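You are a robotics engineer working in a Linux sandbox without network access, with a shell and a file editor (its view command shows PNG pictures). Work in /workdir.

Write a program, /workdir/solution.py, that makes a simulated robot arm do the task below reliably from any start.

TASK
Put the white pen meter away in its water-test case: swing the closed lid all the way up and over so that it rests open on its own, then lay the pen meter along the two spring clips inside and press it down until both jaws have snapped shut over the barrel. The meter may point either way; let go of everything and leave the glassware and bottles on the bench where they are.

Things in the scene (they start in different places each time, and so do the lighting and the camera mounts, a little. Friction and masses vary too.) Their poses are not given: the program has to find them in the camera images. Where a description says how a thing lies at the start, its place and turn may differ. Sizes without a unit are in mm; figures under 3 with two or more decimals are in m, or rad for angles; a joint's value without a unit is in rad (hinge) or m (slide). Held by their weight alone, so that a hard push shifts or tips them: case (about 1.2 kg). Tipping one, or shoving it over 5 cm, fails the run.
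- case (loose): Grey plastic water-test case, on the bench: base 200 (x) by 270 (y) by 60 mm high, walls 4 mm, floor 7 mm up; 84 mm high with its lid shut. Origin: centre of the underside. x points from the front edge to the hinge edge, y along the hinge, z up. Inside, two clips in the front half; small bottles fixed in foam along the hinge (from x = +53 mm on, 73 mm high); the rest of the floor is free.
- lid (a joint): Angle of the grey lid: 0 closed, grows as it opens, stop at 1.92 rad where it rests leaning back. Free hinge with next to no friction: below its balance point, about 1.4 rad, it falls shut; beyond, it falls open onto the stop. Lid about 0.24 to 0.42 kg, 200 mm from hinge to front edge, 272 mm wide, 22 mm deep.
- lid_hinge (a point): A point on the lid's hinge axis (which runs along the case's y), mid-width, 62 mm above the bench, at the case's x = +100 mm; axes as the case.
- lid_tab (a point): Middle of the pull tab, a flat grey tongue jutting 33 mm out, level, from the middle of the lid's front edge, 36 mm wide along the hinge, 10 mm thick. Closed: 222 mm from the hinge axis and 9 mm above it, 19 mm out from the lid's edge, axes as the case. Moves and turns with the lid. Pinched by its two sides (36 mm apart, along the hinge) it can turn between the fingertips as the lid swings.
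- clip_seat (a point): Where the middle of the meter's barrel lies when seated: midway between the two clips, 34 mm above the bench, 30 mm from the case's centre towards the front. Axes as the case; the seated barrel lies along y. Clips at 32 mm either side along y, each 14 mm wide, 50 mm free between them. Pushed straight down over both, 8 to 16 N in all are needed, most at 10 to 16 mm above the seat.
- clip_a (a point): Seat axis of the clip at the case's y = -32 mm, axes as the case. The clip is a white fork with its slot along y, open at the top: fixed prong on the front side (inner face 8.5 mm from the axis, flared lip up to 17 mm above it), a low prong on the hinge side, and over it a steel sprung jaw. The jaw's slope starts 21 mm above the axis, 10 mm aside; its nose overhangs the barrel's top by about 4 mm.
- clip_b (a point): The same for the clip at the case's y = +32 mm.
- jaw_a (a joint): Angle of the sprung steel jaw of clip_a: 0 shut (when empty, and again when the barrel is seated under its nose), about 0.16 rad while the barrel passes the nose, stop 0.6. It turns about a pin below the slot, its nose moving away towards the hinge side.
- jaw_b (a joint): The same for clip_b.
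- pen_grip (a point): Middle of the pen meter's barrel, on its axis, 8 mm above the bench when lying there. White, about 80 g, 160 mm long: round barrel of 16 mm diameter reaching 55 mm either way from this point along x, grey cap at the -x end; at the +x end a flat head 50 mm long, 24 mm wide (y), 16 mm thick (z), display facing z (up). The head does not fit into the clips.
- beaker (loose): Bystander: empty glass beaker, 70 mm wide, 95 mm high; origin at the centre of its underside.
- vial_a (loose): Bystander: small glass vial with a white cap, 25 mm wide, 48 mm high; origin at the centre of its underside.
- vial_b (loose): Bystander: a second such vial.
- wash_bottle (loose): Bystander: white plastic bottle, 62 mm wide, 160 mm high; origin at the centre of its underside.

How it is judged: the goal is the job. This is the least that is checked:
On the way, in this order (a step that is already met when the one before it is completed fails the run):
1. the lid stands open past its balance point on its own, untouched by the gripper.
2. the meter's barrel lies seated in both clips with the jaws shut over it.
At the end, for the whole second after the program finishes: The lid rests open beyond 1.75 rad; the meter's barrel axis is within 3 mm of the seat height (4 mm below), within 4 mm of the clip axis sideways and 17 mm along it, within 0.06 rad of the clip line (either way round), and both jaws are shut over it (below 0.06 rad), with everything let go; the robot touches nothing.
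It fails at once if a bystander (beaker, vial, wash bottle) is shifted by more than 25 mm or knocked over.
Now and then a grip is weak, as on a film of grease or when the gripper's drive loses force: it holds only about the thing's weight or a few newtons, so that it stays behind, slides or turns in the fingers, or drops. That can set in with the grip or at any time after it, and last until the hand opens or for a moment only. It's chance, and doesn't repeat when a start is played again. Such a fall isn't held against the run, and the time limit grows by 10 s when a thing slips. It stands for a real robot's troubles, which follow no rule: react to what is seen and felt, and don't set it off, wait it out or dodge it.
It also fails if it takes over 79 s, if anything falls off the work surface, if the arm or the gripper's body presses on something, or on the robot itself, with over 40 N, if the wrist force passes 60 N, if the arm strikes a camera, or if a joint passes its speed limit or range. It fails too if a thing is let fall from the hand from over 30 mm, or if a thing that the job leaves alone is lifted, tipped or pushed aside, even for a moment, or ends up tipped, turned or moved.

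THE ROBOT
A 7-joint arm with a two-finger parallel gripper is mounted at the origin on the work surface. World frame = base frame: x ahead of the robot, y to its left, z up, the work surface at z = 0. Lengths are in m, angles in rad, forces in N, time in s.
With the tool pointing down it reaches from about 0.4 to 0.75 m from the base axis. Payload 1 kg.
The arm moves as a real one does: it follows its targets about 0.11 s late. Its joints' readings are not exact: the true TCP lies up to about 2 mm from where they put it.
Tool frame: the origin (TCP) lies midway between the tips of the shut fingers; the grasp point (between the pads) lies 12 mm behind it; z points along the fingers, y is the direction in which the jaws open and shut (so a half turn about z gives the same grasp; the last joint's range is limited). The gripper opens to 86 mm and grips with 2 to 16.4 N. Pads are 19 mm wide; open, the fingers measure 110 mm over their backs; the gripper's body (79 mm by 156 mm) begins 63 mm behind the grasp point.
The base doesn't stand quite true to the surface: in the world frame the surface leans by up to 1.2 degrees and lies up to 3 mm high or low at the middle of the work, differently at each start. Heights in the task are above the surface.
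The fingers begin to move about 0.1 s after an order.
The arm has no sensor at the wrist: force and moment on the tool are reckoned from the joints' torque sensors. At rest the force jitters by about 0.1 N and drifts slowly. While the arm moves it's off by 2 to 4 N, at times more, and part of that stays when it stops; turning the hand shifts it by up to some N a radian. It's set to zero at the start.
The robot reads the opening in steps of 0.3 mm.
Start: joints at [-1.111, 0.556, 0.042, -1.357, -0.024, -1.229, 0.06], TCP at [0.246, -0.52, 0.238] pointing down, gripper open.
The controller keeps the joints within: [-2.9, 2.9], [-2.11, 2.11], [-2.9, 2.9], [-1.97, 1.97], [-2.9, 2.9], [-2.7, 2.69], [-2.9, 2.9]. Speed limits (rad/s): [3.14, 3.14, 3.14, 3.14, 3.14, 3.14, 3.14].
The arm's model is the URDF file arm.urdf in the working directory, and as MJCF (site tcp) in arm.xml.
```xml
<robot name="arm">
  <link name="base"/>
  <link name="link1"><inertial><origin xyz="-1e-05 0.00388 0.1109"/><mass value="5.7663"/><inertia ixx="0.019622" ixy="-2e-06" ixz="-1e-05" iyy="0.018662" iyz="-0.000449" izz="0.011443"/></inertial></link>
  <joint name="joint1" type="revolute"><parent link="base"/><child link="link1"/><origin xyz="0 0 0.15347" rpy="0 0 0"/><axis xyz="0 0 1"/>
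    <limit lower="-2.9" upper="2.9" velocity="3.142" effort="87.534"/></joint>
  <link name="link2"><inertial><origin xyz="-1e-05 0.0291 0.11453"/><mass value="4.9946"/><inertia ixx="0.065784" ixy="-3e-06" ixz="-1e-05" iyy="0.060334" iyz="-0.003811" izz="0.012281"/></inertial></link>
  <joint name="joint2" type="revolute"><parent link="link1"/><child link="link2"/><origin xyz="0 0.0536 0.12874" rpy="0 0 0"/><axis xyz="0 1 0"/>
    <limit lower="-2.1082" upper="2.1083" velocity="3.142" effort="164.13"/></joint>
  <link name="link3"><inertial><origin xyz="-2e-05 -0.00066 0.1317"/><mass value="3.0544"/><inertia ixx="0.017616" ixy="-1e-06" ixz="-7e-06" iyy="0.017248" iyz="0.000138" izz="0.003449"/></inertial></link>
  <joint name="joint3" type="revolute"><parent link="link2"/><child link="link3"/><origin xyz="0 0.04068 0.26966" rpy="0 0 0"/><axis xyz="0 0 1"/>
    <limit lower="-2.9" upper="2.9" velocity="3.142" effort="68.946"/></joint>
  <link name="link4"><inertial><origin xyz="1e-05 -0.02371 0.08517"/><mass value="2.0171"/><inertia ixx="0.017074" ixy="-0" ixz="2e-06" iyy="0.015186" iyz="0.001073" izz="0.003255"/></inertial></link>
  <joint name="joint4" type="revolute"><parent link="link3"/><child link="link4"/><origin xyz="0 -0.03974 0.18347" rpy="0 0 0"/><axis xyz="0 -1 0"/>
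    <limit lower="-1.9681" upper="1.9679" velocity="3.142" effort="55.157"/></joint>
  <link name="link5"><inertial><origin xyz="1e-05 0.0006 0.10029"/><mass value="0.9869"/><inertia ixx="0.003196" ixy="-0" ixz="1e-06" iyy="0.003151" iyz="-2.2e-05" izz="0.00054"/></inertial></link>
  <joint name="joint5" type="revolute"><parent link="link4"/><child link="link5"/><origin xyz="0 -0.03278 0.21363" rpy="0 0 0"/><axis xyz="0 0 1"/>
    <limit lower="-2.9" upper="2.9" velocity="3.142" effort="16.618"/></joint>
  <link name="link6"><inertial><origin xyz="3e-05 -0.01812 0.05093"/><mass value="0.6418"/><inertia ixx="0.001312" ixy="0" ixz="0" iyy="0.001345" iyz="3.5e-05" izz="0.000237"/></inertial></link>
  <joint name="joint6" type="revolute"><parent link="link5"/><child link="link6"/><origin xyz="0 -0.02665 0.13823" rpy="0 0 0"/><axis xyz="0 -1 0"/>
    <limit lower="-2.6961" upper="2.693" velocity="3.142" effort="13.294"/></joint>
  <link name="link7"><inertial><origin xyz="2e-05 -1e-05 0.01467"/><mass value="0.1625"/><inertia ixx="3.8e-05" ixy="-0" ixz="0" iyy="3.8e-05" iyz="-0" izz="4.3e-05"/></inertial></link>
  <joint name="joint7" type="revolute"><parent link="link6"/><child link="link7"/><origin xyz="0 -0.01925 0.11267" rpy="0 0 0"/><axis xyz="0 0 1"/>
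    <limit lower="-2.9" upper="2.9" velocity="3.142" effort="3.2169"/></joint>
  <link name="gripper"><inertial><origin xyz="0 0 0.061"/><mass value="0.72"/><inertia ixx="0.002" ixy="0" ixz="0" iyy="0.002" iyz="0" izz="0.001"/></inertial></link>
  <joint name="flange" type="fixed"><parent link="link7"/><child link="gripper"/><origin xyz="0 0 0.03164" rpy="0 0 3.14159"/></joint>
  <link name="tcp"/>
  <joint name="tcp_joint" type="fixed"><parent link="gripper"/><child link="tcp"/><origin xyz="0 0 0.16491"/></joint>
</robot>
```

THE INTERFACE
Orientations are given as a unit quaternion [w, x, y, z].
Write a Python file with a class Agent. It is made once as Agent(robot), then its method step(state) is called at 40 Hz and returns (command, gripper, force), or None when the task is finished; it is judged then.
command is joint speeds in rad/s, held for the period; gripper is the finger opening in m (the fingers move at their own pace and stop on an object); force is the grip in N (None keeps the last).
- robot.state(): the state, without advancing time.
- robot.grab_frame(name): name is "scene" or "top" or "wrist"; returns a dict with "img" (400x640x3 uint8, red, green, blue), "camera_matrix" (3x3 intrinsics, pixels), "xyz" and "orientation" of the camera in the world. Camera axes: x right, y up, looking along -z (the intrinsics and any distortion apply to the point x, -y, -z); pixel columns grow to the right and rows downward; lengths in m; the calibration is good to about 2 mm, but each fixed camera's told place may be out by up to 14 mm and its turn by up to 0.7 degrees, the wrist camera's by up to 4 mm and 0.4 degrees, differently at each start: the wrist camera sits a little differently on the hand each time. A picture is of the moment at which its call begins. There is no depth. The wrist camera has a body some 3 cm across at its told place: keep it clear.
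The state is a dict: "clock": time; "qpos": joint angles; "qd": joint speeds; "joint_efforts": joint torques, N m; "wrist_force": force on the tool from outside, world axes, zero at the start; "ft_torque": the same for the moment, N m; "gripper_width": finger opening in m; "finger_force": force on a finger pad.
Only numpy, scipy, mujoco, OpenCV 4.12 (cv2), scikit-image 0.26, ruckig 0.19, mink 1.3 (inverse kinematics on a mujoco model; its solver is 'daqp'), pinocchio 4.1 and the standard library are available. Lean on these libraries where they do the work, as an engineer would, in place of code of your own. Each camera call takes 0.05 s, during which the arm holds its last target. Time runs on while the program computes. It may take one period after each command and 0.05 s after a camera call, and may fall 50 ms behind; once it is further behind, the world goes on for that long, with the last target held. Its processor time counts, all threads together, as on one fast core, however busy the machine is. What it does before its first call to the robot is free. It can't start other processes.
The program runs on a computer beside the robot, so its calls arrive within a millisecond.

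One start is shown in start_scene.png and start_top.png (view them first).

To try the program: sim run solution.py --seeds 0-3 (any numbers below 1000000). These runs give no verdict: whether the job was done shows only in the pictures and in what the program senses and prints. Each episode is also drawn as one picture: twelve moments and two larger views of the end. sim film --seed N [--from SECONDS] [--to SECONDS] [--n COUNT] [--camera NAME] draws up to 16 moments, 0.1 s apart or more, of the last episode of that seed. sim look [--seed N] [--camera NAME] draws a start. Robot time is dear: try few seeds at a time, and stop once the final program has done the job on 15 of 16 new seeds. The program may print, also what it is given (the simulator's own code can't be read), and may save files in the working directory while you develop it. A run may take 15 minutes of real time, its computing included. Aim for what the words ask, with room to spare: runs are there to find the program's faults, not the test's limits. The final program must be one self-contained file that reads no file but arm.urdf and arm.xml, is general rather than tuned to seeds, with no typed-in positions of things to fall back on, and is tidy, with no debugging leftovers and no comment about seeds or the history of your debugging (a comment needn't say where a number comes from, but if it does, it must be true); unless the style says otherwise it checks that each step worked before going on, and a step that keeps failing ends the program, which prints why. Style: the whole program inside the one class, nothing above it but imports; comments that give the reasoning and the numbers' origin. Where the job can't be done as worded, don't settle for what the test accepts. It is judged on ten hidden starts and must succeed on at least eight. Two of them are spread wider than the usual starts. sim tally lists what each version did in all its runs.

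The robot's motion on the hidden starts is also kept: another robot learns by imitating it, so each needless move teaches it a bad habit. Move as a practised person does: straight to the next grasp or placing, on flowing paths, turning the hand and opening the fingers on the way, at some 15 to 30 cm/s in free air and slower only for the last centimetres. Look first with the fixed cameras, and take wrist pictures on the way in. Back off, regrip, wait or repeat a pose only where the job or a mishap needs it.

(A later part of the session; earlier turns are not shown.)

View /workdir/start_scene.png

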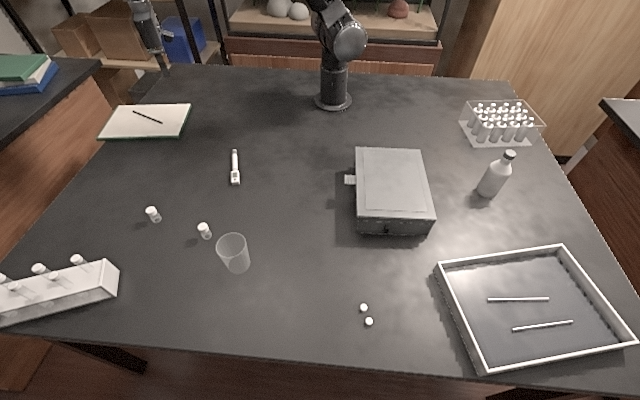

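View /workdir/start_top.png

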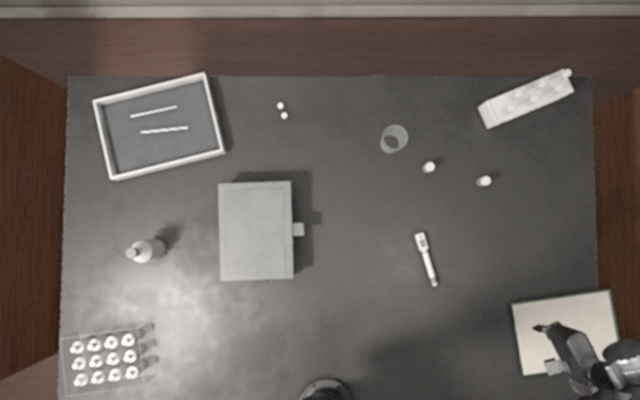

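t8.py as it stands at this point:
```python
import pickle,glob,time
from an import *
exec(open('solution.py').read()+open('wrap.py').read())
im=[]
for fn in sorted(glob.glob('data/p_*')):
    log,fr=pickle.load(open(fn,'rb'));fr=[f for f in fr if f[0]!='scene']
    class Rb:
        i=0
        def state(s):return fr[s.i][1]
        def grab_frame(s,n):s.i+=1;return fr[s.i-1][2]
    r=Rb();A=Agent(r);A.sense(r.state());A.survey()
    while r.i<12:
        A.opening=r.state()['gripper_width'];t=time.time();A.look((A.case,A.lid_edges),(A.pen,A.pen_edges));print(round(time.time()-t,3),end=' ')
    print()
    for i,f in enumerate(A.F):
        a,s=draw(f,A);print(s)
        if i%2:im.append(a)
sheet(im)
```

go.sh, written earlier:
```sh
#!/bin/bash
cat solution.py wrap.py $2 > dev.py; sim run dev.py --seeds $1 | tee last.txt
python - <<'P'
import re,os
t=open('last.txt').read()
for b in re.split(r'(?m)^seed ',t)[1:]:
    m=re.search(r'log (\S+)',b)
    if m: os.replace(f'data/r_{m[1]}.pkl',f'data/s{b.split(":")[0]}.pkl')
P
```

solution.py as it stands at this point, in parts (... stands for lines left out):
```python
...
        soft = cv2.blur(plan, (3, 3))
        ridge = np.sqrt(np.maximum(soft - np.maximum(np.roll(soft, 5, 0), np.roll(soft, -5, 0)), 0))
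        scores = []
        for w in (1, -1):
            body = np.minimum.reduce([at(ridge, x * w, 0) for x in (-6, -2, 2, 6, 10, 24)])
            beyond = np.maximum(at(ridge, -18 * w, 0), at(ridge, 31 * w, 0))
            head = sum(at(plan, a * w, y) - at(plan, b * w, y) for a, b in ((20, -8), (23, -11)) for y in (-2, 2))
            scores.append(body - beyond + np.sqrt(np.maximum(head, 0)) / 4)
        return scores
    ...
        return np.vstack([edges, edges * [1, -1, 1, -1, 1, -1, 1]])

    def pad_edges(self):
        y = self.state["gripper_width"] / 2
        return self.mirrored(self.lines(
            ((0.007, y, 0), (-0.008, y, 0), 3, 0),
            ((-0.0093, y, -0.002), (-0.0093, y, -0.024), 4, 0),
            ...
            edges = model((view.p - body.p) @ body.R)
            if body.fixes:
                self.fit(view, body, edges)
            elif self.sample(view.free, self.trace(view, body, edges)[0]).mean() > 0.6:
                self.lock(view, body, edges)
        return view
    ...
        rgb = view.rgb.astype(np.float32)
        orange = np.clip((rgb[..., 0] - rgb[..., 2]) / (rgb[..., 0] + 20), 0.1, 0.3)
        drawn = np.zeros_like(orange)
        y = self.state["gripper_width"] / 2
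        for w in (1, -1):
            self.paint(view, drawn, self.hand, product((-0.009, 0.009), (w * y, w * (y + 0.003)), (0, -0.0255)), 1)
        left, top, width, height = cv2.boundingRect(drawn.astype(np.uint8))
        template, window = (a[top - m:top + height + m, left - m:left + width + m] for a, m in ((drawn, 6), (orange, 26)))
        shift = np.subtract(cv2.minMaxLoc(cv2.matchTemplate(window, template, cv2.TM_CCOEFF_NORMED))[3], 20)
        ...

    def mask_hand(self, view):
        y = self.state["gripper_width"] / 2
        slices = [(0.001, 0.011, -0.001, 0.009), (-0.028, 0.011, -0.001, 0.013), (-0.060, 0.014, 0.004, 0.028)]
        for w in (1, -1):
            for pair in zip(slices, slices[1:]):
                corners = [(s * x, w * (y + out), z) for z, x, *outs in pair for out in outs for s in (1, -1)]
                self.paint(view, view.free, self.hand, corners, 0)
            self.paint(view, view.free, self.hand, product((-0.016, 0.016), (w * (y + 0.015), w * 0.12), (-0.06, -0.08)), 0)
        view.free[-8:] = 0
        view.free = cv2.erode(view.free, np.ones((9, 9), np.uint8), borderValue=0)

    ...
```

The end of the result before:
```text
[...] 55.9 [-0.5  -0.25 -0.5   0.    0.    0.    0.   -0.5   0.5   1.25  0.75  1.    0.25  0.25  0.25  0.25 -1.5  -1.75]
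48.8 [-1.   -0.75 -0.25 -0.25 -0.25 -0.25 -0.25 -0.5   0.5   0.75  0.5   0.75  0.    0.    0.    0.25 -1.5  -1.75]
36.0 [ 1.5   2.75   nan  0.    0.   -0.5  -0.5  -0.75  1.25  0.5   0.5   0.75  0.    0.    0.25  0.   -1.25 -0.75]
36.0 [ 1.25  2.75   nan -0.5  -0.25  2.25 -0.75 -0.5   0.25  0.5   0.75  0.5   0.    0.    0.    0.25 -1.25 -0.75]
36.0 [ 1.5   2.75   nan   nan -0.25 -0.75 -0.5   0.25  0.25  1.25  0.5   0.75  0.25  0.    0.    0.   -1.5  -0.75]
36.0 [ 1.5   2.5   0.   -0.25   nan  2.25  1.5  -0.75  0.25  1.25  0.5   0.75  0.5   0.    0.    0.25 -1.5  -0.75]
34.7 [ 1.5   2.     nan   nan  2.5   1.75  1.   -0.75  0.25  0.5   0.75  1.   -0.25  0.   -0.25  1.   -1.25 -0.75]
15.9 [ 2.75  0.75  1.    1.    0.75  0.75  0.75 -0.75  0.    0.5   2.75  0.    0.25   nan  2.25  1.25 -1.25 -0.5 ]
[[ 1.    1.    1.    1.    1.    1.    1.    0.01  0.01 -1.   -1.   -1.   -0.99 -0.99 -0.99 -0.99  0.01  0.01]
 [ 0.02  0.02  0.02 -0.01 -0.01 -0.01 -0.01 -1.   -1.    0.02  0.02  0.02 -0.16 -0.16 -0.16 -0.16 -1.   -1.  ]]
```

```bash
cd /workdir; python - <<'E'
s=open('solution.py').read()
a=s.index("        slices = [(0.001");b=s.index("        view.free[-8:]")
s=s[:a]+'''        for w in (1, -1):
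            self.paint(view, view.free, self.hand, product((-0.01, 0.01), (w * y, w * (y + 0.010)), (0, -0.08)), 0)
            self.paint(view, view.free, self.hand, product((-0.01, 0.012), (w * y, w * 0.12), (-0.072, -0.09)), 0)
'''+s[b:]
s=s.replace('''        y = self.state["gripper_width"] / 2
        return self.mirrored''','''        y = self.state["gripper_width"] / 2 + 0.0003
        return self.mirrored''').replace(".mean() > 0.6",".mean() > 0.45")
open('solution.py','w').write(s)
E
python t8.py | cut -c1-130 | sed -n '8,13p;20,26p'; ./go.sh 0; python an.py 0 f 0 99 4; python an.py 0 l 0 99 4
```

View /workdir/m.png

```text
2.85 wrist z202 m[  82.9    2.1 -143.2] | pad ok 0/0 | case ok 33/33 [583.4  25.1   0.8] [63.4 -0.6 -0.2] | pen ok 8/8 [ 539.9 -34
3.25 wrist z198 m[  82.7    2.  -143.1] | pad ok 0/0 | case ok 44/44 [583.5  25.8   1.2] [63.4 -0.9 -0. ] | pen NO 7/7 [ 539.9 -34
3.65 wrist z168 m[  82.7    2.1 -143.2] | pad ok 0/0 | case ok 38/38 [583.3  26.    1.2] [63.5 -0.9  0. ] | pen NO 5/5 [ 539.8 -34
4.05 wrist z129 m[  82.7    2.  -143.2] | pad ok 0/0 | case ok 31/31 [583.   25.8   1.3] [63.5 -0.9  0. ] | pen NO 3/3 [ 539.7 -34
4.45 wrist z118 m[  82.7    1.9 -143.3] | pad ok 0/0 | case ok 30/30 [582.9  25.7   1.4] [63.5 -0.8  0.1] | pen NO 3/3 [ 539.7 -34
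4.85 wrist z123 m[  82.7    1.9 -143.4] | pad ok 0/0 | case ok 31/31 [582.8  25.7   1.1] [63.5 -0.8  0.1] | pen NO 2/2 [ 539.7 -34
2.47 wrist z202 m[  82.1    7.  -143.1] | pad ok 0/0 | case ok 34/35 [458.1 133.2  -0.1] [105.8  -0.1   0.3] | pen NO 0/0 [ 482.8 
2.87 wrist z196 m[  82.     7.1 -143.2] | pad ok 0/0 | case ok 41/41 [457.7 134.3  -0.1] [105.9  -0.7   0.4] | pen NO 0/0 [ 483.  
3.27 wrist z189 m[  81.7    7.  -143.4] | pad ok 0/0 | case ok 44/44 [457.7 134.4  -0.3] [105.9  -0.7   0.5] | pen NO 0/0 [ 483.1 
3.67 wrist z159 m[  81.6    7.  -143.4] | pad ok 0/0 | case ok 39/39 [457.4 134.5  -0.3] [105.9  -0.7   0.6] | pen NO 0/0 [ 482.9 
4.07 wrist z120 m[  81.8    6.9 -143.3] | pad ok 0/0 | case ok 35/35 [457.1 134.3  -0.1] [105.9  -0.7   0.6] | pen NO 0/0 [ 482.7 
4.47 wrist z110 m[  81.8    6.8 -143.3] | pad ok 0/0 | case ok 32/32 [457.  134.2   0. ] [105.9  -0.6   0.7] | pen NO 0/0 [ 482.7 
4.87 wrist z115 m[  81.7    6.8 -143.3] | pad ok 0/0 | case ok 34/34 [457.  133.8  -0.2] [106.   -0.5   0.7] | pen NO 0/0 [ 483.  
seed 0: ran (17.47 s, 0.23 s of it while the program computed)
  peaks (forces smoothed over 0.04 s; joint_speed as a share of its limit): {'wrist_N': 31.44, 'joint_speed': 0.4}
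  printed:
    tab 0.035775
    pen 0.015635
    log 15374.506
seed 0 drawn, picture: /workdir/pics/film_5_0.png
1 run
0 0.00 top z229 m[0. 0. 0.]
1 0.17 wrist z229 m[0. 0. 0.] | pad ok 0/0
2 0.40 wrist z230 m[  83.1    3.7 -143.3] | pen ok 36/36 [ 542.1 -351.4    8.1] [99.9 -0.6  0. ]
3 0.65 wrist z232 m[  82.8    3.6 -143.4] | pad ok 0/0 | pen ok 36/36 [ 542.4 -350.8    7.5] [100.1  -0.8   0.1]
4 0.90 wrist z226 m[  82.8    3.5 -143.4] | pad ok 0/0 | pen ok 36/36 [ 541.7 -349.7    6.9] [100.2  -0.8   0.1]
5 1.15 wrist z221 m[  83.     3.  -143.4] | pad ok 0/0 | pen ok 36/36 [ 541.2 -349.5    6.7] [100.1  -0.8   0.1]
6 1.40 wrist z216 m[  82.9    2.9 -143.3] | pad ok 0/0 | pen ok 36/36 [ 540.9 -349.     7. ] [100.1  -0.7   0.1]
7 1.65 wrist z212 m[  83.     2.8 -143.3] | pad ok 0/0 | pen ok 35/36 [ 540.7 -348.7    7. ] [100.1  -0.6   0. ]
8 1.90 wrist z205 m[  83.1    2.6 -143.3] | pad ok 0/0 | pen ok 33/36 [ 540.5 -348.4    7.1] [100.   -0.5  -0. ]
9 2.15 wrist z193 m[  83.1    2.5 -143.4] | pad ok 0/0 | pen ok 24/25 [ 540.3 -348.5    6.9] [100.   -0.2  -0.2]
10 2.40 wrist z172 m[  82.8    2.3 -143.6] | pad ok 0/0 | case ok 37/37 [583.2  24.7   1. ] [63.5 -0.5 -0.2] | pen NO 7/7 [ 540.2 -348.7    6.9] [100.   -0.1  -0.2]
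11 2.65 wrist z120 m[  82.7    2.2 -143.7] | pad ok 0/0 | case ok 29/29 [583.   24.9   1.3] [63.4 -0.5 -0.1] | pen NO 3/3 [ 540.2 -348.5    6.8] [100.   -0.2  -0.2]
12 2.90 wrist z86 m[  82.8    2.2 -143.7] | pad ok 0/0 | case ok 23/24 [582.6  24.7   1.3] [63.5 -0.4 -0. ] | pen NO 2/2 [ 540.1 -348.6    6.8] [100.   -0.1  -0.2]
13 3.85 wrist z59 m[  82.7    2.1 -143.8]
14 4.10 wrist z91 m[  82.7    2.1 -143.8]
15 4.35 wrist z139 m[  82.7    2.1 -143.8]
16 4.60 wrist z182 m[  82.7    2.1 -143.8]
17 4.85 wrist z218 m[  82.7    2.1 -143.8]
18 5.10 wrist z248 m[  82.7    2.1 -143.8]
19 5.35 wrist z270 m[  82.7    2.1 -143.8]
20 5.60 wrist z279 m[  82.7    2.1 -143.8]
21 6.45 wrist z265 m[  82.7    2.1 -143.8] | pad ok 0/0 | pen NO 0/0 [ 540.1 -348.6    6.8] [100.   -0.1  -0.2]
22 6.70 wrist z277 m[  82.8    2.1 -143.8] | pad ok 0/0 | pen NO 0/0 [ 540.  -348.6    6.8] [100.   -0.1  -0.2]
23 6.95 wrist z286 m[  82.8    2.  -143.8] | pad ok 0/0 | pen NO 0/0 [ 540.  -348.6    6.8] [100.   -0.1  -0.2]
24 7.20 wrist z274 m[  82.8    2.  -143.9] | pad ok 0/0 | pen NO 0/0 [ 540.  -348.6    6.9] [100.   -0.1  -0.2]
25 7.45 wrist z262 m[  82.9    2.  -143.9] | pad ok 0/0 | pen NO 0/0 [ 540.  -348.6    6.9] [100.   -0.2  -0.2]
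26 7.70 wrist z245 m[  82.9    2.  -144. ] | pad ok 0/0 | pen NO 2/2 [ 540.  -348.6    6.9] [100.   -0.2  -0.2]
27 7.95 wrist z227 m[  83.    2. -144.] | pad ok 0/0 | pen ok 17/17 [ 539.5 -348.4    6.6] [100.   -0.1   0. ]
28 8.20 wrist z210 m[  82.9    1.9 -144.1] | pad ok 0/0 | pen ok 34/34 [ 539.7 -348.3    6.5] [100.1  -0.1   0.1]
29 8.45 wrist z185 m[  83.     1.9 -144.1] | pad ok 0/0 | pen ok 36/36 [ 540.  -348.5    6.9] [100.1  -0.    0.1]
30 8.70 wrist z145 m[  83.     1.9 -144.1] | pad ok 0/0 | pen ok 36/36 [ 540.1 -348.6    7.3] [100.1  -0.    0.1]
31 8.95 wrist z77 m[  82.9    1.9 -144.2] | pad ok 0/0 | pen ok 36/36 [ 540.1 -348.4    7.6] [100.2   0.   -0. ]
32 9.20 wrist z35 m[  83.     1.9 -144.2] | pad ok 0/0 | pen ok 33/36 [ 540.3 -348.4    7.9] [100.2   0.1  -0.2]
33 10.32 wrist z3 m[  83.     2.  -144.2]
34 10.57 wrist z36 m[  83.     2.  -144.2]
35 10.82 wrist z107 m[  83.     2.  -144.2]
36 11.07 wrist z147 m[  83.     2.  -144.2]
37 11.32 wrist z155 m[  83.     2.  -144.2]
38 11.57 wrist z158 m[  83.     2.  -144.2]
39 11.82 wrist z158 m[  83.     2.  -144.2]
40 12.07 wrist z152 m[  83.     2.  -144.2]
41 12.32 wrist z119 m[  83.     2.  -144.2]
42 12.57 wrist z84 m[  83.     2.  -144.2]
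43 13.00 wrist z63 m[  83.     2.  -144.2]
44 13.30 wrist z58 m[  83.     2.  -144.2]
45 13.60 wrist z52 m[  83.     2.  -144.2]
46 13.90 wrist z46 m[  83.     2.  -144.2]
47 14.20 wrist z40 m[  83.     2.  -144.2]
48 14.50 wrist z32 m[  83.     2.  -144.2]
49 14.97 wrist z32 m[  83.     2.  -144.2]
50 15.57 wrist z29 m[  83.     2.  -144.2] | pad ok 0/0
0.17 [ 245.8 -515.   229.2] err [ 0.1  0.4 -0.3] F [-0.5 -0.2  0.8] w 85.6 ff 0.0 trim [-0.  0.  0. -0.  0. -0.  0.]
0.33 [ 245.7 -515.4  229.9] err [ 3.   5.  -1.2] F [-0.8 -1.4  1.4] w 85.6 ff 0.0 trim [ 0.3  0.6 -0.2 -0.5  0.5 -0.1 -0. ]
0.47 [ 249.8 -511.4  231.6] err [10.2 18.1 -3.7] F [-1.3 -1.7 -0.6] w 66.2 ff 0.0 trim [ 0.3  1.1 -0.1 -1.1  1.2 -0.2 -1.2]
0.57 [ 257.9 -501.5  233.3] err [14.3 26.6 -6.4] F [-0.9 -0.9 -0.5] w 60.7 ff 0.0 trim [ 2.7  1.7 -0.8 -5.9  2.6  0.5  0.5]
0.72 [ 277.4 -469.   229.6] err [17.2 27.9 -4.5] F [-0.4  0.7 -0.7] w 60.2 ff 0.0 trim [ 0.9  4.3  0.2 -6.6  2.7 -0.2 -3.4]
0.82 [ 291.9 -448.8  227.9] err [17.7 30.3 -4.2] F [ 0.2 -1.   1.2] w 59.9 ff 0.0 trim [  3.8   4.2  -1.4 -10.7   3.1   1.6   2.6]
0.97 [ 315.3 -410.4  224.4] err [16.8 25.9 -2.9] F [0.9 0.7 0.1] w 59.9 ff 0.0 trim [  1.4   5.8  -1.1 -10.    3.1   1.2  -0.8]
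1.07 [ 328.3 -391.1  222.9] err [18.8 29.2 -3. ] F [ 0.3 -2.   0.6] w 59.9 ff 0.0 trim [  4.    5.7  -2.  -12.1   2.9   2.4   5.5]
1.23 [ 352.3 -353.7  219.7] err [17.3 25.7 -2.6] F [ 2.5 -0.8  0. ] w 59.9 ff 0.0 trim [  1.3   6.8  -1.4 -10.8   3.    1.7   0.9]
1.32 [ 365.  -334.5  218.2] err [19.6 29.2 -3. ] F [ 0.3 -2.2  1.2] w 59.9 ff 0.0 trim [  3.9   6.8  -1.5 -11.8   2.4   2.4   6.8]
1.48 [ 389.1 -297.3  214.7] err [18.  25.9 -2.9] F [ 2.3 -0.4  0.2] w 59.9 ff 0.0 trim [  1.3   7.4  -0.5 -10.9   1.6   1.7   1.6]
1.57 [ 400.8 -279.2  213. ] err [21.2 30.3 -3.7] F [ 0.6 -2.5  0.8] w 59.9 ff 0.0 trim [  4.1   7.7   1.3 -11.1   0.1   2.2   7.4]
1.73 [ 426.2 -242.   211. ] err [18.3 27.  -6.1] F [ 2.9 -0.9 -0.3] w 59.9 ff 0.0 trim [  1.5   8.6   3.7 -10.7  -1.    1.6   1.9]
1.82 [ 438.9 -222.4  209.7] err [20.5 29.9 -8.2] F [ 3.2 -3.4  1.4] w 59.9 ff 0.0 trim [  4.   12.1   5.3 -10.1  -2.1   1.8   7.7]
1.98 [ 461.  -183.5  200.2] err [20.7 24.6 -4.8] F [ 4.4 -0.9  0.2] w 59.9 ff 0.0 trim [ 1.4 14.4  6.6 -8.1 -2.2  1.5  2.2]
2.08 [ 474.3 -164.4  196.4] err [22.2 27.8 -6.2] F [ 1.5 -3.7  0.1] w 59.9 ff 0.0 trim [ 3.8 16.8  6.7 -4.5 -2.8  1.7  7.8]
2.23 [ 500.6 -128.3  187.7] err [17.6 24.4 -8.8] F [ 3.1 -2.6  0.3] w 59.9 ff 0.0 trim [ 1.4 16.5  7.2 -3.5 -2.5  1.2  2.5]
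2.33 [ 513.4 -109.2  181.1] err [ 17.1  23.9 -17.4] F [ 2.7 -4.   1. ] w 59.9 ff 0.0 trim [ 3.5 18.2  6.7 -1.5 -2.8  1.4  7.7]
2.48 [534.8 -80.5 156.6] err [ -5.   -4.5 -28.5] F [ 5.2 -0.8  0.1] w 59.9 ff 0.0 trim [ 2.  16.8  6.2 -1.4 -2.6 -1.6  6. ]
2.58 [534.9 -83.4 136.4] err [ -6.3  -2.5 -25.9] F [ 4.2 -4.3  1.8] w 59.9 ff 0.0 trim [ 0.1 18.1  4.8 -6.4 -1.9  2.1  6.2]
2.73 [530.1 -82.6 106. ] err [ -2.5  -3.8 -14.7] F [ 3.8 -3.  -1.1] w 59.9 ff 0.0 trim [-1.7 16.7  4.2 -8.7 -0.   1.4  4.4]
2.83 [528.8 -85.6  94.5] err [ -1.4  -0.8 -12.5] F [ 3.6 -3.9  1.5] w 59.9 ff 0.0 trim [ -4.   16.8   4.4 -10.7   1.5   4.3   1.5]
2.98 [527.1 -86.8  78. ] err [ 0.   0.3 -6.2] F [ 4.8 -2.7  0.2] w 59.9 ff 0.0 trim [ -4.9  15.4   4.8 -11.1   2.4   3.1  -0.4]
3.08 [526.7 -87.3  71.5] err [ 0.3  0.7 -4.5] F [ 5.5 -2.8  0.1] w 59.9 ff 0.0 trim [ -4.2  14.6   4.5 -11.    2.6   3.1  -1. ]
3.17 [526.8 -87.   66.2] err [ 0.2  0.4 -3.1] F [ 4.8 -3.6 -0.1] w 59.9 ff 0.0 trim [ -2.9  13.1   3.8 -10.7   2.5   1.6  -1.1]
3.27 [526.6 -86.7  62.5] err [ 0.3  0.1 -2.5] F [ 4.5 -3.5  1. ] w 59.9 ff 0.0 trim [ -1.7  11.8   3.1 -10.2   1.9   0.5  -0.8]
3.38 [526.7 -86.5  60.1] err [ 0.2 -0.1 -0.8] F [ 4.1 -3.8  0.7] w 59.9 ff 0.0 trim [-0.7 11.2  2.4 -9.9  1.  -0.1 -0.3]
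3.48 [526.4 -86.9  59.1] err [0.6 0.2 0.3] F [ 3.4 -3.3  0.9] w 58.6 ff 0.0 trim [ 0.1 11.   2.  -9.8  0.2 -0.   0.4]
3.58 [526.9 -87.4  59.3] err [0.  0.8 0. ] F [ 3.4 -3.   0.8] w 44.5 ff 0.0 trim [ 0.8 11.   1.9 -9.7  0.2  0.   1.2]
3.67 [526.7 -87.4  59.2] err [0.3 0.8 0.4] F [ 3.2 -3.3  0. ] w 35.8 ff 16.4 trim [ 1.2 11.   1.8 -9.7  0.5  0.   1.4]
3.77 [526.6 -87.4  59.2] err [0.5 1.1 5.6] F [ 3.  -3.6  0.4] w 35.8 ff 16.4 trim [ 1.3 10.9  1.8 -9.7  0.6  0.1  1.4]
3.92 [525.  -86.1  63. ] err [ 3.1  1.9 22.3] F [ 4.5 -3.2 -3.2] w 35.8 ff 16.4 trim [ 1.4 10.7  1.8 -9.6  0.9  0.   1.1]
4.03 [523.1 -83.6  76. ] err [ 6.7  2.8 28.5] F [ 4.9 -2.3 -3.6] w 36.0 ff 16.4 trim [ 1.1  9.6  1.9 -9.   1.4 -0.6  0.3]
4.17 [525.7 -78.3 106.8] err [ 8.1  5.6 25.8] F [ 3.6 -2.2 -1.9] w 36.0 ff 16.4 trim [ 0.9  9.5  1.8 -8.4  1.6  0.1 -0.2]
4.28 [528.6 -73.8 124.2] err [ 8.9  8.2 26.4] F [ 5.2 -3.6 -3.6] w 36.0 ff 16.4 trim [ 0.6  8.9  2.  -7.4  2.1 -0.5 -0.8]
4.42 [534.7 -63.2 153. ] err [ 9.4 11.  23.1] F [ 3.9 -1.3 -2.8] w 36.0 ff 16.4 trim [ 0.4  9.   2.  -6.9  2.2  0.  -1.2]
4.53 [539.1 -56.  168.7] err [10.1 14.2 23.3] F [ 4.6 -3.  -2.6] w 35.8 ff 16.4 trim [ 0.7  8.6  2.  -5.9  2.6 -0.6 -1. ]
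4.67 [547.5 -39.9 194.2] err [10.7 16.  19.5] F [ 2.8 -1.8 -1.7] w 35.8 ff 16.4 trim [ 0.9  8.6  1.9 -5.5  2.6 -0.2 -1.1]
4.78 [553.2 -29.4 207.7] err [11.7 18.7 18.9] F [ 3.5 -3.8 -3.2] w 35.8 ff 16.4 trim [ 1.4  8.5  2.  -4.4  2.9 -0.7 -0.6]
4.92 [563.7  -8.7 228.6] err [12.  19.7 14.9] F [ 2.6 -2.4 -0.8] w 35.8 ff 16.4 trim [ 1.5  8.5  2.  -4.1  3.1 -0.2 -0.5]
5.03 [570.4   4.6 239.3] err [12.9 21.9 13.7] F [ 1.5 -4.  -1.8] w 35.8 ff 16.4 trim [ 2.   8.6  2.1 -3.1  3.5 -0.3  0.2]
5.17 [583.9  31.9 256.9] err [11.6 18.9  7.4] F [ 3.7 -2.2 -4.2] w 35.8 ff 16.4 trim [ 2.   8.9  2.1 -3.   3.5  0.1  0.2]
5.28 [590.8  46.7 264.9] err [13.2 21.   5. ] F [ 3.  -3.  -5.2] w 35.8 ff 16.4 trim [ 2.2  9.7  2.  -2.   3.6 -0.2  0.9]
5.42 [604.   72.9 273.9] err [13.  20.9  1.3] F [ 2.  -3.3 -0.9] w 35.8 ff 16.4 trim [ 2.1 10.3  1.9 -1.9  3.6  0.3  1. ]
5.53 [611.8  88.2 277.2] err [13.9 23.1 -0.7] F [ 0.8 -4.  -1.4] w 35.8 ff 16.4 trim [ 2.4 11.2  1.9 -1.1  3.7  0.7  1.5]
5.67 [627.3 116.8 279.8] err [11.6 20.8 -4.4] F [ 2.8 -3.3  1.1] w 35.8 ff 16.4 trim [ 2.3 11.6  1.9 -1.3  3.7  1.1  1.4]
5.78 [635.2 132.2 279.4] err [12.4 22.9 -6.8] F [-0.1 -3.4  1.2] w 35.8 ff 16.4 trim [ 2.6 12.4  1.9 -0.9  3.8  1.7  1.8]
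5.88 [646.1 152.2 276.8] err [10.8 21.5 -9.3] F [ 3.5 -3.6  0.7] w 35.8 ff 16.4 trim [ 2.4 12.5  1.9 -1.6  3.7  2.1  1.6]
5.97 [656.6 173.2 271.8] err [ 4.4  8.7 -7.1] F [ 4.7 -3.3  2.7] w 35.8 ff 16.4 trim [ 2.1 12.5  1.6 -2.4  3.6  2.1  1.3]
6.08 [662.5 185.  267.8] err [-0.3 -0.8 -3.9] F [ 5.  -1.7  2.2] w 35.8 ff 16.4 trim [ 1.9 12.4  1.1 -3.1  3.5  1.8  1.4]
6.17 [663.9 187.8 266.7] err [-1.7 -3.5 -2.8] F [ 4.  -1.5  3.5] w 35.8 ff 16.4 trim [ 1.  12.2 -0.3 -5.9  2.7  1.4  1.8]
6.28 [663.9 185.4 265.5] err [-1.9 -1.4 -1.5] F [ 3.7 -2.   0.9] w 43.2 ff 0.0 trim [ 0.2 12.2 -0.6 -8.1  2.2  0.9  1.6]
6.38 [664.4 181.7 264.5] err [-4.5 -2.1  1.5] F [ 4.6 -2.5  1.3] w 49.3 ff 0.0 trim [ 0.5 11.9  0.2 -9.2  2.5 -0.1  0.5]
6.53 [659.7 179.6 264.1] err [ -8.5 -17.3  10.1] F [ 3.9 -2.6  0.8] w 50.1 ff 0.0 trim [  0.8  11.2   1.1 -10.2   2.3  -1.    0.6]
6.62 [652.2 171.2 267.6] err [-10.4 -27.6  15.4] F [ 3.8 -1.3  1. ] w 50.1 ff 0.0 trim [ -2.2   6.7   0.4 -12.3   2.4  -1.5  -0.4]
6.78 [638.9 135.  287. ] err [ -8.9 -29.8  -2.2] F [ 1.7 -2.9  2.2] w 50.1 ff 0.0 trim [ -2.3   6.8   0.6 -11.2   1.9  -0.4   1.9]
6.88 [633.1 110.6 290.7] err [ -9.  -31.8  -9.9] F [ 3.5 -1.2  2.9] w 50.1 ff 0.0 trim [ -4.4   8.1   1.9 -14.    3.   -1.3  -1.3]
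7.03 [621.8  68.3 280.5] err [ -6.1 -29.   -6.8] F [ 3.4 -4.5  0.3] w 50.1 ff 0.0 trim [ -2.7   9.8   3.2 -13.7   2.6  -0.8   1.5]
7.12 [616.4  45.3 276.6] err [ -6.1 -32.3  -7.8] F [ 3.1 -0.6  2.9] w 50.1 ff 0.0 trim [ -4.   10.8   5.1 -13.6   0.4  -1.8  -3.4]
7.28 [608.    1.4 271.4] err [ -5.5 -27.7 -10.5] F [ 3.9 -3.3  1.3] w 50.1 ff 0.0 trim [ -2.2  12.7   6.8 -12.7  -0.8  -1.5  -0.5]
7.38 [603.6 -20.9 267.4] err [ -6.3 -31.6 -11.9] F [ 3.3 -1.5  2.2] w 50.1 ff 0.0 trim [ -3.5  16.3   8.9 -12.9  -2.   -2.2  -4.6]
7.53 [595.3 -62.1 255.5] err [ -5.6 -29.7  -8.4] F [ 4.1 -1.8  1.6] w 50.1 ff 0.0 trim [ -2.   18.4   9.7 -12.7  -2.1  -2.1  -1.1]
7.62 [590.6 -85.2 249.6] err [ -6.  -32.7  -8.2] F [ 3.6 -0.3  0.7] w 50.1 ff 0.0 trim [ -3.4  19.7  10.6 -12.4  -3.2  -2.3  -4.8]
7.78 [ 581.8 -126.5  238.9] err [ -4.8 -30.5  -6.4] F [ 3.5 -0.9  0.8] w 50.1 ff 0.0 trim [ -2.   19.8  10.5 -11.8  -2.7  -2.5  -1.2]
7.88 [ 576.  -149.4  232.9] err [ -4.  -33.5  -7.1] F [ 3.7 -0.5  2.4] w 50.1 ff 0.0 trim [ -3.3  20.4  10.7 -10.3  -3.7  -1.7  -4.8]
8.03 [ 567.3 -190.5  221.4] err [ -3.  -31.1  -6.7] F [ 2.7 -1.1  0.8] w 50.1 ff 0.0 trim [-2.  19.9 10.4 -8.1 -3.2 -0.8 -1.2]
8.12 [ 563.3 -214.   215.3] err [ -4.  -32.9  -9.1] F [2.1 0.2 1.5] w 50.1 ff 0.0 trim [-3.2 20.5 10.6 -5.8 -4.1  0.8 -4.7]
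8.28 [ 557.  -254.9  202.5] err [ -5.  -29.4 -11.3] F [ 2.1 -1.5  1.6] w 50.1 ff 0.0 trim [-1.9 19.7 10.3 -5.  -3.5  0.4 -1.2]
8.38 [ 552.2 -278.1  193.9] err [ -4.9 -30.1 -14.8] F [ 0.9 -1.   1.2] w 50.1 ff 0.0 trim [-3.1 20.5 10.7 -4.3 -4.4  2.  -4.6]
8.53 [ 546.2 -315.9  174.3] err [ -4.8 -24.  -20.6] F [ 2.1 -1.6  0.2] w 50.1 ff 0.0 trim [-1.9 19.5 10.5 -4.4 -3.8  0.5 -1.5]
8.62 [ 543.2 -337.1  160.2] err [ -3.3 -11.3 -32.2] F [ 0.6 -1.7  0.9] w 50.1 ff 0.0 trim [-2.7 20.7 11.1 -5.1 -4.5  2.9 -4.6]
8.78 [ 541.8 -352.6  121.7] err [ -1.8   4.1 -34.2] F [ 1.9 -2.4  0. ] w 50.1 ff 0.0 trim [-1.8 19.5 11.3 -7.2 -4.2 -0.5 -4.5]
8.88 [ 542.8 -348.7   95.5] err [ -2.8   0.2 -29.2] F [1.5 0.8 0.6] w 50.1 ff 0.0 trim [ -0.4  20.7   9.5 -11.1  -3.4   4.2  -3.5]
9.03 [ 539.5 -350.1   59.7] err [  0.5   1.6 -16.5] F [-0.4 -2.6 -0.7] w 50.1 ff 0.0 trim [  0.9  19.2   7.3 -12.7  -2.3   3.2  -2.1]
9.12 [ 541.1 -347.8   45.1] err [ -1.1  -0.7 -13.1] F [ 0.8 -0.5  1.1] w 50.1 ff 0.0 trim [  2.5  19.2   4.9 -13.3  -0.9   5.   -0.9]
9.28 [ 539.3 -347.3   25.4] err [ 0.9 -1.1 -5.7] F [ 0.7 -0.6  1.5] w 50.1 ff 0.0 trim [  3.   17.3   2.9 -13.1   0.5   3.1   0.3]
9.38 [ 539.1 -346.9   17.6] err [ 1.2 -1.5 -3.9] F [ 1.7 -0.1  0.7] w 50.1 ff 0.0 trim [  2.8  15.8   2.2 -12.1   1.7   3.1   1.2]
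9.47 [ 540.2 -346.5   12.1] err [ 0.1 -1.9 -4. ] F [ 1.3 -1.   0.2] w 50.1 ff 0.0 trim [  2.1  13.7   1.8 -11.3   2.4   1.5   1.4]
9.57 [ 540.3 -346.8    7.3] err [ 0.  -1.6 -2.7] F [ 0.9 -0.8  0.2] w 50.1 ff 0.0 trim [  1.2  12.2   1.6 -10.7   2.7   0.3   1.2]
9.68 [ 540.2 -347.1    4.4] err [ 0.1 -1.3 -1.9] F [ 0.6 -1.8  0.8] w 50.1 ff 0.0 trim [  0.5  11.3   1.6 -10.2   2.7  -0.1   0.9]
9.78 [ 540.7 -347.1    2.6] err [-0.4 -1.3 -0.2] F [ 0.8 -1.8  0.4] w 50.1 ff 0.0 trim [ -0.3  11.    1.7 -10.    2.6  -0.3   0.7]
9.88 [ 540.7 -347.4    2.5] err [-0.4 -1.  -0.1] F [ 0.9 -1.8  0.8] w 48.8 ff 0.0 trim [-1.1 11.   1.9 -9.8  2.5 -0.   0.4]
9.97 [ 540.9 -347.4    2.5] err [-0.6 -1.1 -0. ] F [ 0.7 -2.2  1.2] w 34.7 ff 0.0 trim [-2.  11.1  2.1 -9.8  2.4 -0.   0.2]
10.07 [ 540.8 -347.5    2.5] err [-0.5 -0.9 -0.1] F [ 1.1 -1.7  0.7] w 17.0 ff 0.5 trim [-2.8 11.1  2.2 -9.7  2.2  0.  -0. ]
10.18 [ 540.1 -348.7    2.5] err [0.2 0.2 0.8] F [ 1.5 -1.4  0.9] w 15.6 ff 16.4 trim [-3.  11.2  2.4 -9.7  1.9  0.  -0.3]
10.28 [ 539.5 -349.5    2.5] err [0.8 1.1 7.9] F [ 1.5 -1.7  1. ] w 15.6 ff 16.4 trim [-2.4 11.2  2.6 -9.6  1.7 -0.  -0.5]
10.43 [ 534.9 -347.     6.7] err [ 5.4 -1.4 27.2] F [-0.1  0.  -1.5] w 15.6 ff 16.4 trim [-1.5  9.3  2.8 -8.8  1.4  0.2 -0.7]
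10.53 [ 534.4 -346.7   23.6] err [ 5.9 -1.7 34.8] F [-1.  -0.2 -1.9] w 15.6 ff 16.4 trim [-0.5  5.4  2.7 -6.4  1.3 -0.9 -1.1]
10.68 [ 538.8 -349.8   67.3] err [ 1.5  1.4 33.1] F [ 0.8 -1.4  0.7] w 15.6 ff 16.4 trim [ 0.4  6.3  2.9 -4.8  1.2  1.1 -1.4]
10.78 [ 538.3 -349.    93.2] err [ 2.9 11.5 31.5] F [-0.6 -0.3 -0.8] w 15.6 ff 16.4 trim [ 1.1  5.4  3.4 -3.3  0.7 -2.3 -1.5]
10.93 [ 539.4 -341.6  133.7] err [ 4.7 39.4  8.4] F [-1.3 -1.6  0.4] w 15.6 ff 16.4 trim [ 2.7  7.8  5.4 -2.8  0.5 -2.3 -0.4]
11.03 [ 544.2 -316.1  144.4] err [ 2.  39.4  3.7] F [-0.2 -1.4 -0.4] w 15.6 ff 16.4 trim [ 7.1  7.3  8.2 -8.1  0.3 -4.3 -1.6]
11.18 [ 547.5 -267.   151.9] err [ 2.  29.2  1.6] F [-1.9  1.9 -0. ] w 15.6 ff 16.4 trim [ 6.6  9.1  8.4 -9.  -0.4 -2.7 -1.1]
11.28 [ 548.4 -244.8  154.2] err [ 3.2 33.1  1.4] F [-3.1 -1.3 -1.2] w 15.6 ff 16.4 trim [  7.9   8.5   8.5 -12.2  -1.4  -0.2  -2.6]
11.43 [ 552.  -201.8  157. ] err [ 2.8 29.2  0.3] F [-1.6  1.5 -1.2] w 15.6 ff 16.4 trim [  6.6   9.8   8.4 -11.5  -1.3   1.5  -1.9]
11.53 [ 553.6 -180.1  157.7] err [ 3.4 33.6  0.1] F [-2.4 -0.4 -0.3] w 15.6 ff 16.4 trim [  7.9   9.5   8.6 -13.   -1.9   2.6  -2.9]
11.68 [ 557.6 -136.9  158.3] err [ 2.6 29.6 -0.9] F [-2.7  1.2 -0.6] w 15.6 ff 16.4 trim [  6.5  10.4   8.4 -11.9  -1.5   2.9  -2.1]
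11.78 [ 559.3 -115.2  157.9] err [ 3.1 34.1 -1.8] F [-3.  -1.2 -0.6] w 15.6 ff 16.4 trim [  7.9  10.3   8.8 -12.6  -2.    3.1  -2.7]
11.93 [563.2 -71.6 155.8] err [ 2.4 29.3 -4.3] F [-2.6  2.1 -0. ] w 15.6 ff 16.4 trim [  6.5  10.9   8.6 -11.9  -1.5   2.8  -2. ]
12.03 [565.1 -50.2 153.3] err [ 2.5 32.4 -9.1] F [-4.2 -2.9 -1.4] w 15.6 ff 16.4 trim [  8.   11.3   9.  -12.1  -2.    2.8  -2.6]
12.18 [570.6  -9.2 146.5] err [ -1.7   6.7 -25.6] F [-4.6  2.2 -1.1] w 15.6 ff 16.4 trim [  6.6  13.7   8.8 -11.7  -1.7   1.7  -2. ]
12.28 [571.6   1.7 130.1] err [ -2.7  -4.2 -24.4] F [-5.8  1.8  0.8] w 15.6 ff 16.4 trim [  6.6  18.4   7.1 -12.6  -2.    2.4  -2.7]
12.43 [567.7   1.3 100.7] err [  1.2  -3.9 -11.8] F [-5.1 -0.4 -1.7] w 15.6 ff 16.4 trim [  5.7  18.6   3.9 -11.7   0.1   1.6  -2.3]
12.53 [568.8  -0.6  89.9] err [ 0.1 -1.9 -9.2] F [-3.6 -0.5 -0. ] w 15.6 ff 16.4 trim [  5.4  18.8   1.5 -11.5   2.4   3.2  -1.7]
12.68 [567.4  -0.7  75.2] err [ 1.5 -1.8 -3.4] F [-4.5 -0.3 -1. ] w 15.6 ff 16.4 trim [  4.4  16.6   0.8 -11.    3.2   2.2  -1.1]
12.78 [568.1  -0.7  70.3] err [ 0.8 -1.8 -2.9] F [-3.8  0.6 -0.2] w 15.6 ff 16.4 trim [  3.2  15.    0.7 -10.7   3.3   2.2  -0.7]
12.88 [568.2  -1.1  66.2] err [ 0.7 -1.5 -2.2] F [-4.1 -0.4 -0. ] w 15.6 ff 16.4 trim [  1.8  13.    1.  -10.4   3.    1.1  -0.2]
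12.97 [568.5  -1.7  63.5] err [ 0.5 -0.8 -1.5] F [-3.7 -1.1  0.2] w 15.6 ff 16.4 trim [  0.8  11.7   1.4 -10.1   2.7   0.3   0.1]
13.12 [568.5  -2.2  61.5] err [ 0.4 -0.3 -2. ] F [-4.  -0.7  0.5] w 15.6 ff 16.4 trim [  0.8  11.7   1.4 -10.1   2.7   0.3   0.1]
13.22 [569.2  -2.3  60.1] err [-0.3 -0.3 -3.1] F [-3.8 -1.   0.4] w 15.6 ff 16.4 trim [  0.8  11.7   1.4 -10.1   2.7   0.3   0.1]
13.38 [568.2  -2.5  55.9] err [ 0.7 -0.  -1.4] F [-5.4 -1.6  0.6] w 15.6 ff 16.4 trim [  0.8  11.7   1.4 -10.1   2.7   0.3   0.1]
13.47 [568.3  -3.3  54.6] err [ 0.6  0.8 -2.6] F [-6.4 -1.6  1.4] w 15.6 ff 16.4 trim [  0.8  11.7   1.4 -10.1   2.7   0.3   0.1]
13.57 [568.3  -4.1  52.6] err [ 0.6  1.6 -3.1] F [-6.4 -2.6  2.4] w 15.6 ff 16.4 trim [  0.8  11.7   1.4 -10.1   2.7   0.3   0.1]
13.72 [567.8  -5.4  49.5] err [ 1.1  2.8 -2.5] F [-6.6 -4.5  3.4] w 15.6 ff 16.4 trim [  0.8  11.7   1.4 -10.1   2.7   0.3   0.1]
13.82 [568.1  -5.5  48.1] err [ 0.8  2.9 -3.5] F [-7.2 -5.3  5.9] w 15.6 ff 16.4 trim [  0.8  11.7   1.4 -10.1   2.7   0.3   0.1]
13.97 [568.3  -5.8  44.6] err [ 0.6  3.2 -2.6] F [-8.  -4.6  7.2] w 15.6 ff 16.4 trim [  0.8  11.7   1.4 -10.1   2.7   0.3   0.1]
14.07 [568.6  -5.3  43.4] err [ 0.4  2.8 -3.8] F [-8.  -4.1  7.1] w 15.6 ff 16.4 trim [  0.8  11.7   1.4 -10.1   2.7   0.3   0.1]
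14.18 [568.9  -5.   40.9] err [ 0.1  2.4 -3.8] F [-7.1 -4.2  5.9] w 15.6 ff 16.4 trim [  0.8  11.7   1.4 -10.1   2.7   0.3   0.1]
14.32 [567.6  -3.5  35.4] err [ 1.3  0.9 -0.8] F [-5.9 -3.5 -2. ] w 15.6 ff 16.4 trim [  0.8  11.7   1.4 -10.1   2.7   0.3   0.1]
14.43 [567.3  -1.4  33.4] err [ 1.6 -1.1 -1.3] F [-6.2 -3.9 -1.4] w 15.6 ff 16.4 trim [  0.8  11.7   1.4 -10.1   2.7   0.3   0.1]
14.57 [568.   -1.8  32.1] err [ 0.9 -0.7 -2.6] F [-8.5 -2.9  8. ] w 15.6 ff 16.4 trim [  0.8  11.7   1.4 -10.1   2.7   0.3   0.1]
14.68 [568.1  -1.8  32. ] err [ 0.9 -0.7 -5. ] F [-10.3  -2.   14.1] w 15.6 ff 16.4 trim [  0.8  11.7   1.4 -10.1   2.7   0.3   0.1]
14.78 [568.   -1.8  31.8] err [ 0.9 -0.7 -6.7] F [-12.9  -1.5  23.2] w 15.6 ff 16.4 trim [  0.8  11.7   1.4 -10.1   2.7   0.3   0.1]
14.88 [568.1  -1.9  31.7] err [ 0.8 -0.6 -6.6] F [-14.6  -1.   29.5] w 15.6 ff 16.4 trim [  0.8  11.7   1.4 -10.1   2.7   0.3   0.1]
14.97 [568.1  -1.8  31.7] err [ 0.8 -0.7  0. ] F [-14.8  -0.9  29.7] w 15.6 ff 16.4 trim [  0.8  11.7   1.4 -10.1   2.7   0.3   0.1]
15.12 [568.1  -1.8  31.7] err [ 0.8 -0.7 -0. ] F [-13.7  -1.3  27.4] w 15.6 ff 16.4 trim [  0.8  11.7   1.4 -10.1   2.7   0.3   0.1]
15.22 [568.1  -1.8  31.8] err [ 0.8 -0.7 -0.1] F [-11.6  -1.7  23.4] w 15.6 ff 16.4 trim [  0.8  11.7   1.4 -10.1   2.7   0.3   0.1]
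15.32 [568.   -1.8  31.8] err [ 0.9 -0.7 -0.1] F [-11.2  -1.7  22.9] w 15.6 ff 16.4 trim [  0.8  11.7   1.4 -10.1   2.7   0.3   0.1]
15.43 [566.7   0.6  27. ] err [ 2.2 -3.1  5.6] F [-5.9 -1.1 -1.7] w 26.8 ff 0.0 trim [  0.8  11.7   1.4 -10.1   2.7   0.3   0.1]
15.53 [571.4   0.4  30.2] err [-2.5 -2.9  9.3] F [-2.2 -1.1  1.1] w 38.2 ff 0.0 trim [  0.8  11.7   1.4 -10.1   2.7   0.3   0.1]
15.68 [566.    0.3  38.3] err [ 2.9 -2.8 24.9] F [-2.6 -0.4 -0.2] w 40.0 ff 0.0 trim [  0.8  11.7   1.4 -10.1   2.7   0.3   0.1]
15.78 [564.7   0.2  54.1] err [ 4.3 -2.8 30.8] F [-5.1  0.2 -1.6] w 40.0 ff 0.0 trim [  0.8  11.7   1.4 -10.1   2.7   0.3   0.1]
15.88 [566.3   0.3  77. ] err [ 2.7 -2.8 26.7] F [-5.1  0.3 -0. ] w 40.0 ff 0.0 trim [  0.8  11.7   1.4 -10.1   2.7   0.3   0.1]
15.97 [568.4   0.6  98.4] err [ 0.5 -3.1 12.4] F [-4.1  0.7  1.2] w 40.0 ff 0.0 trim [  0.8  11.7   1.4 -10.1   2.7   0.3   0.1]
```

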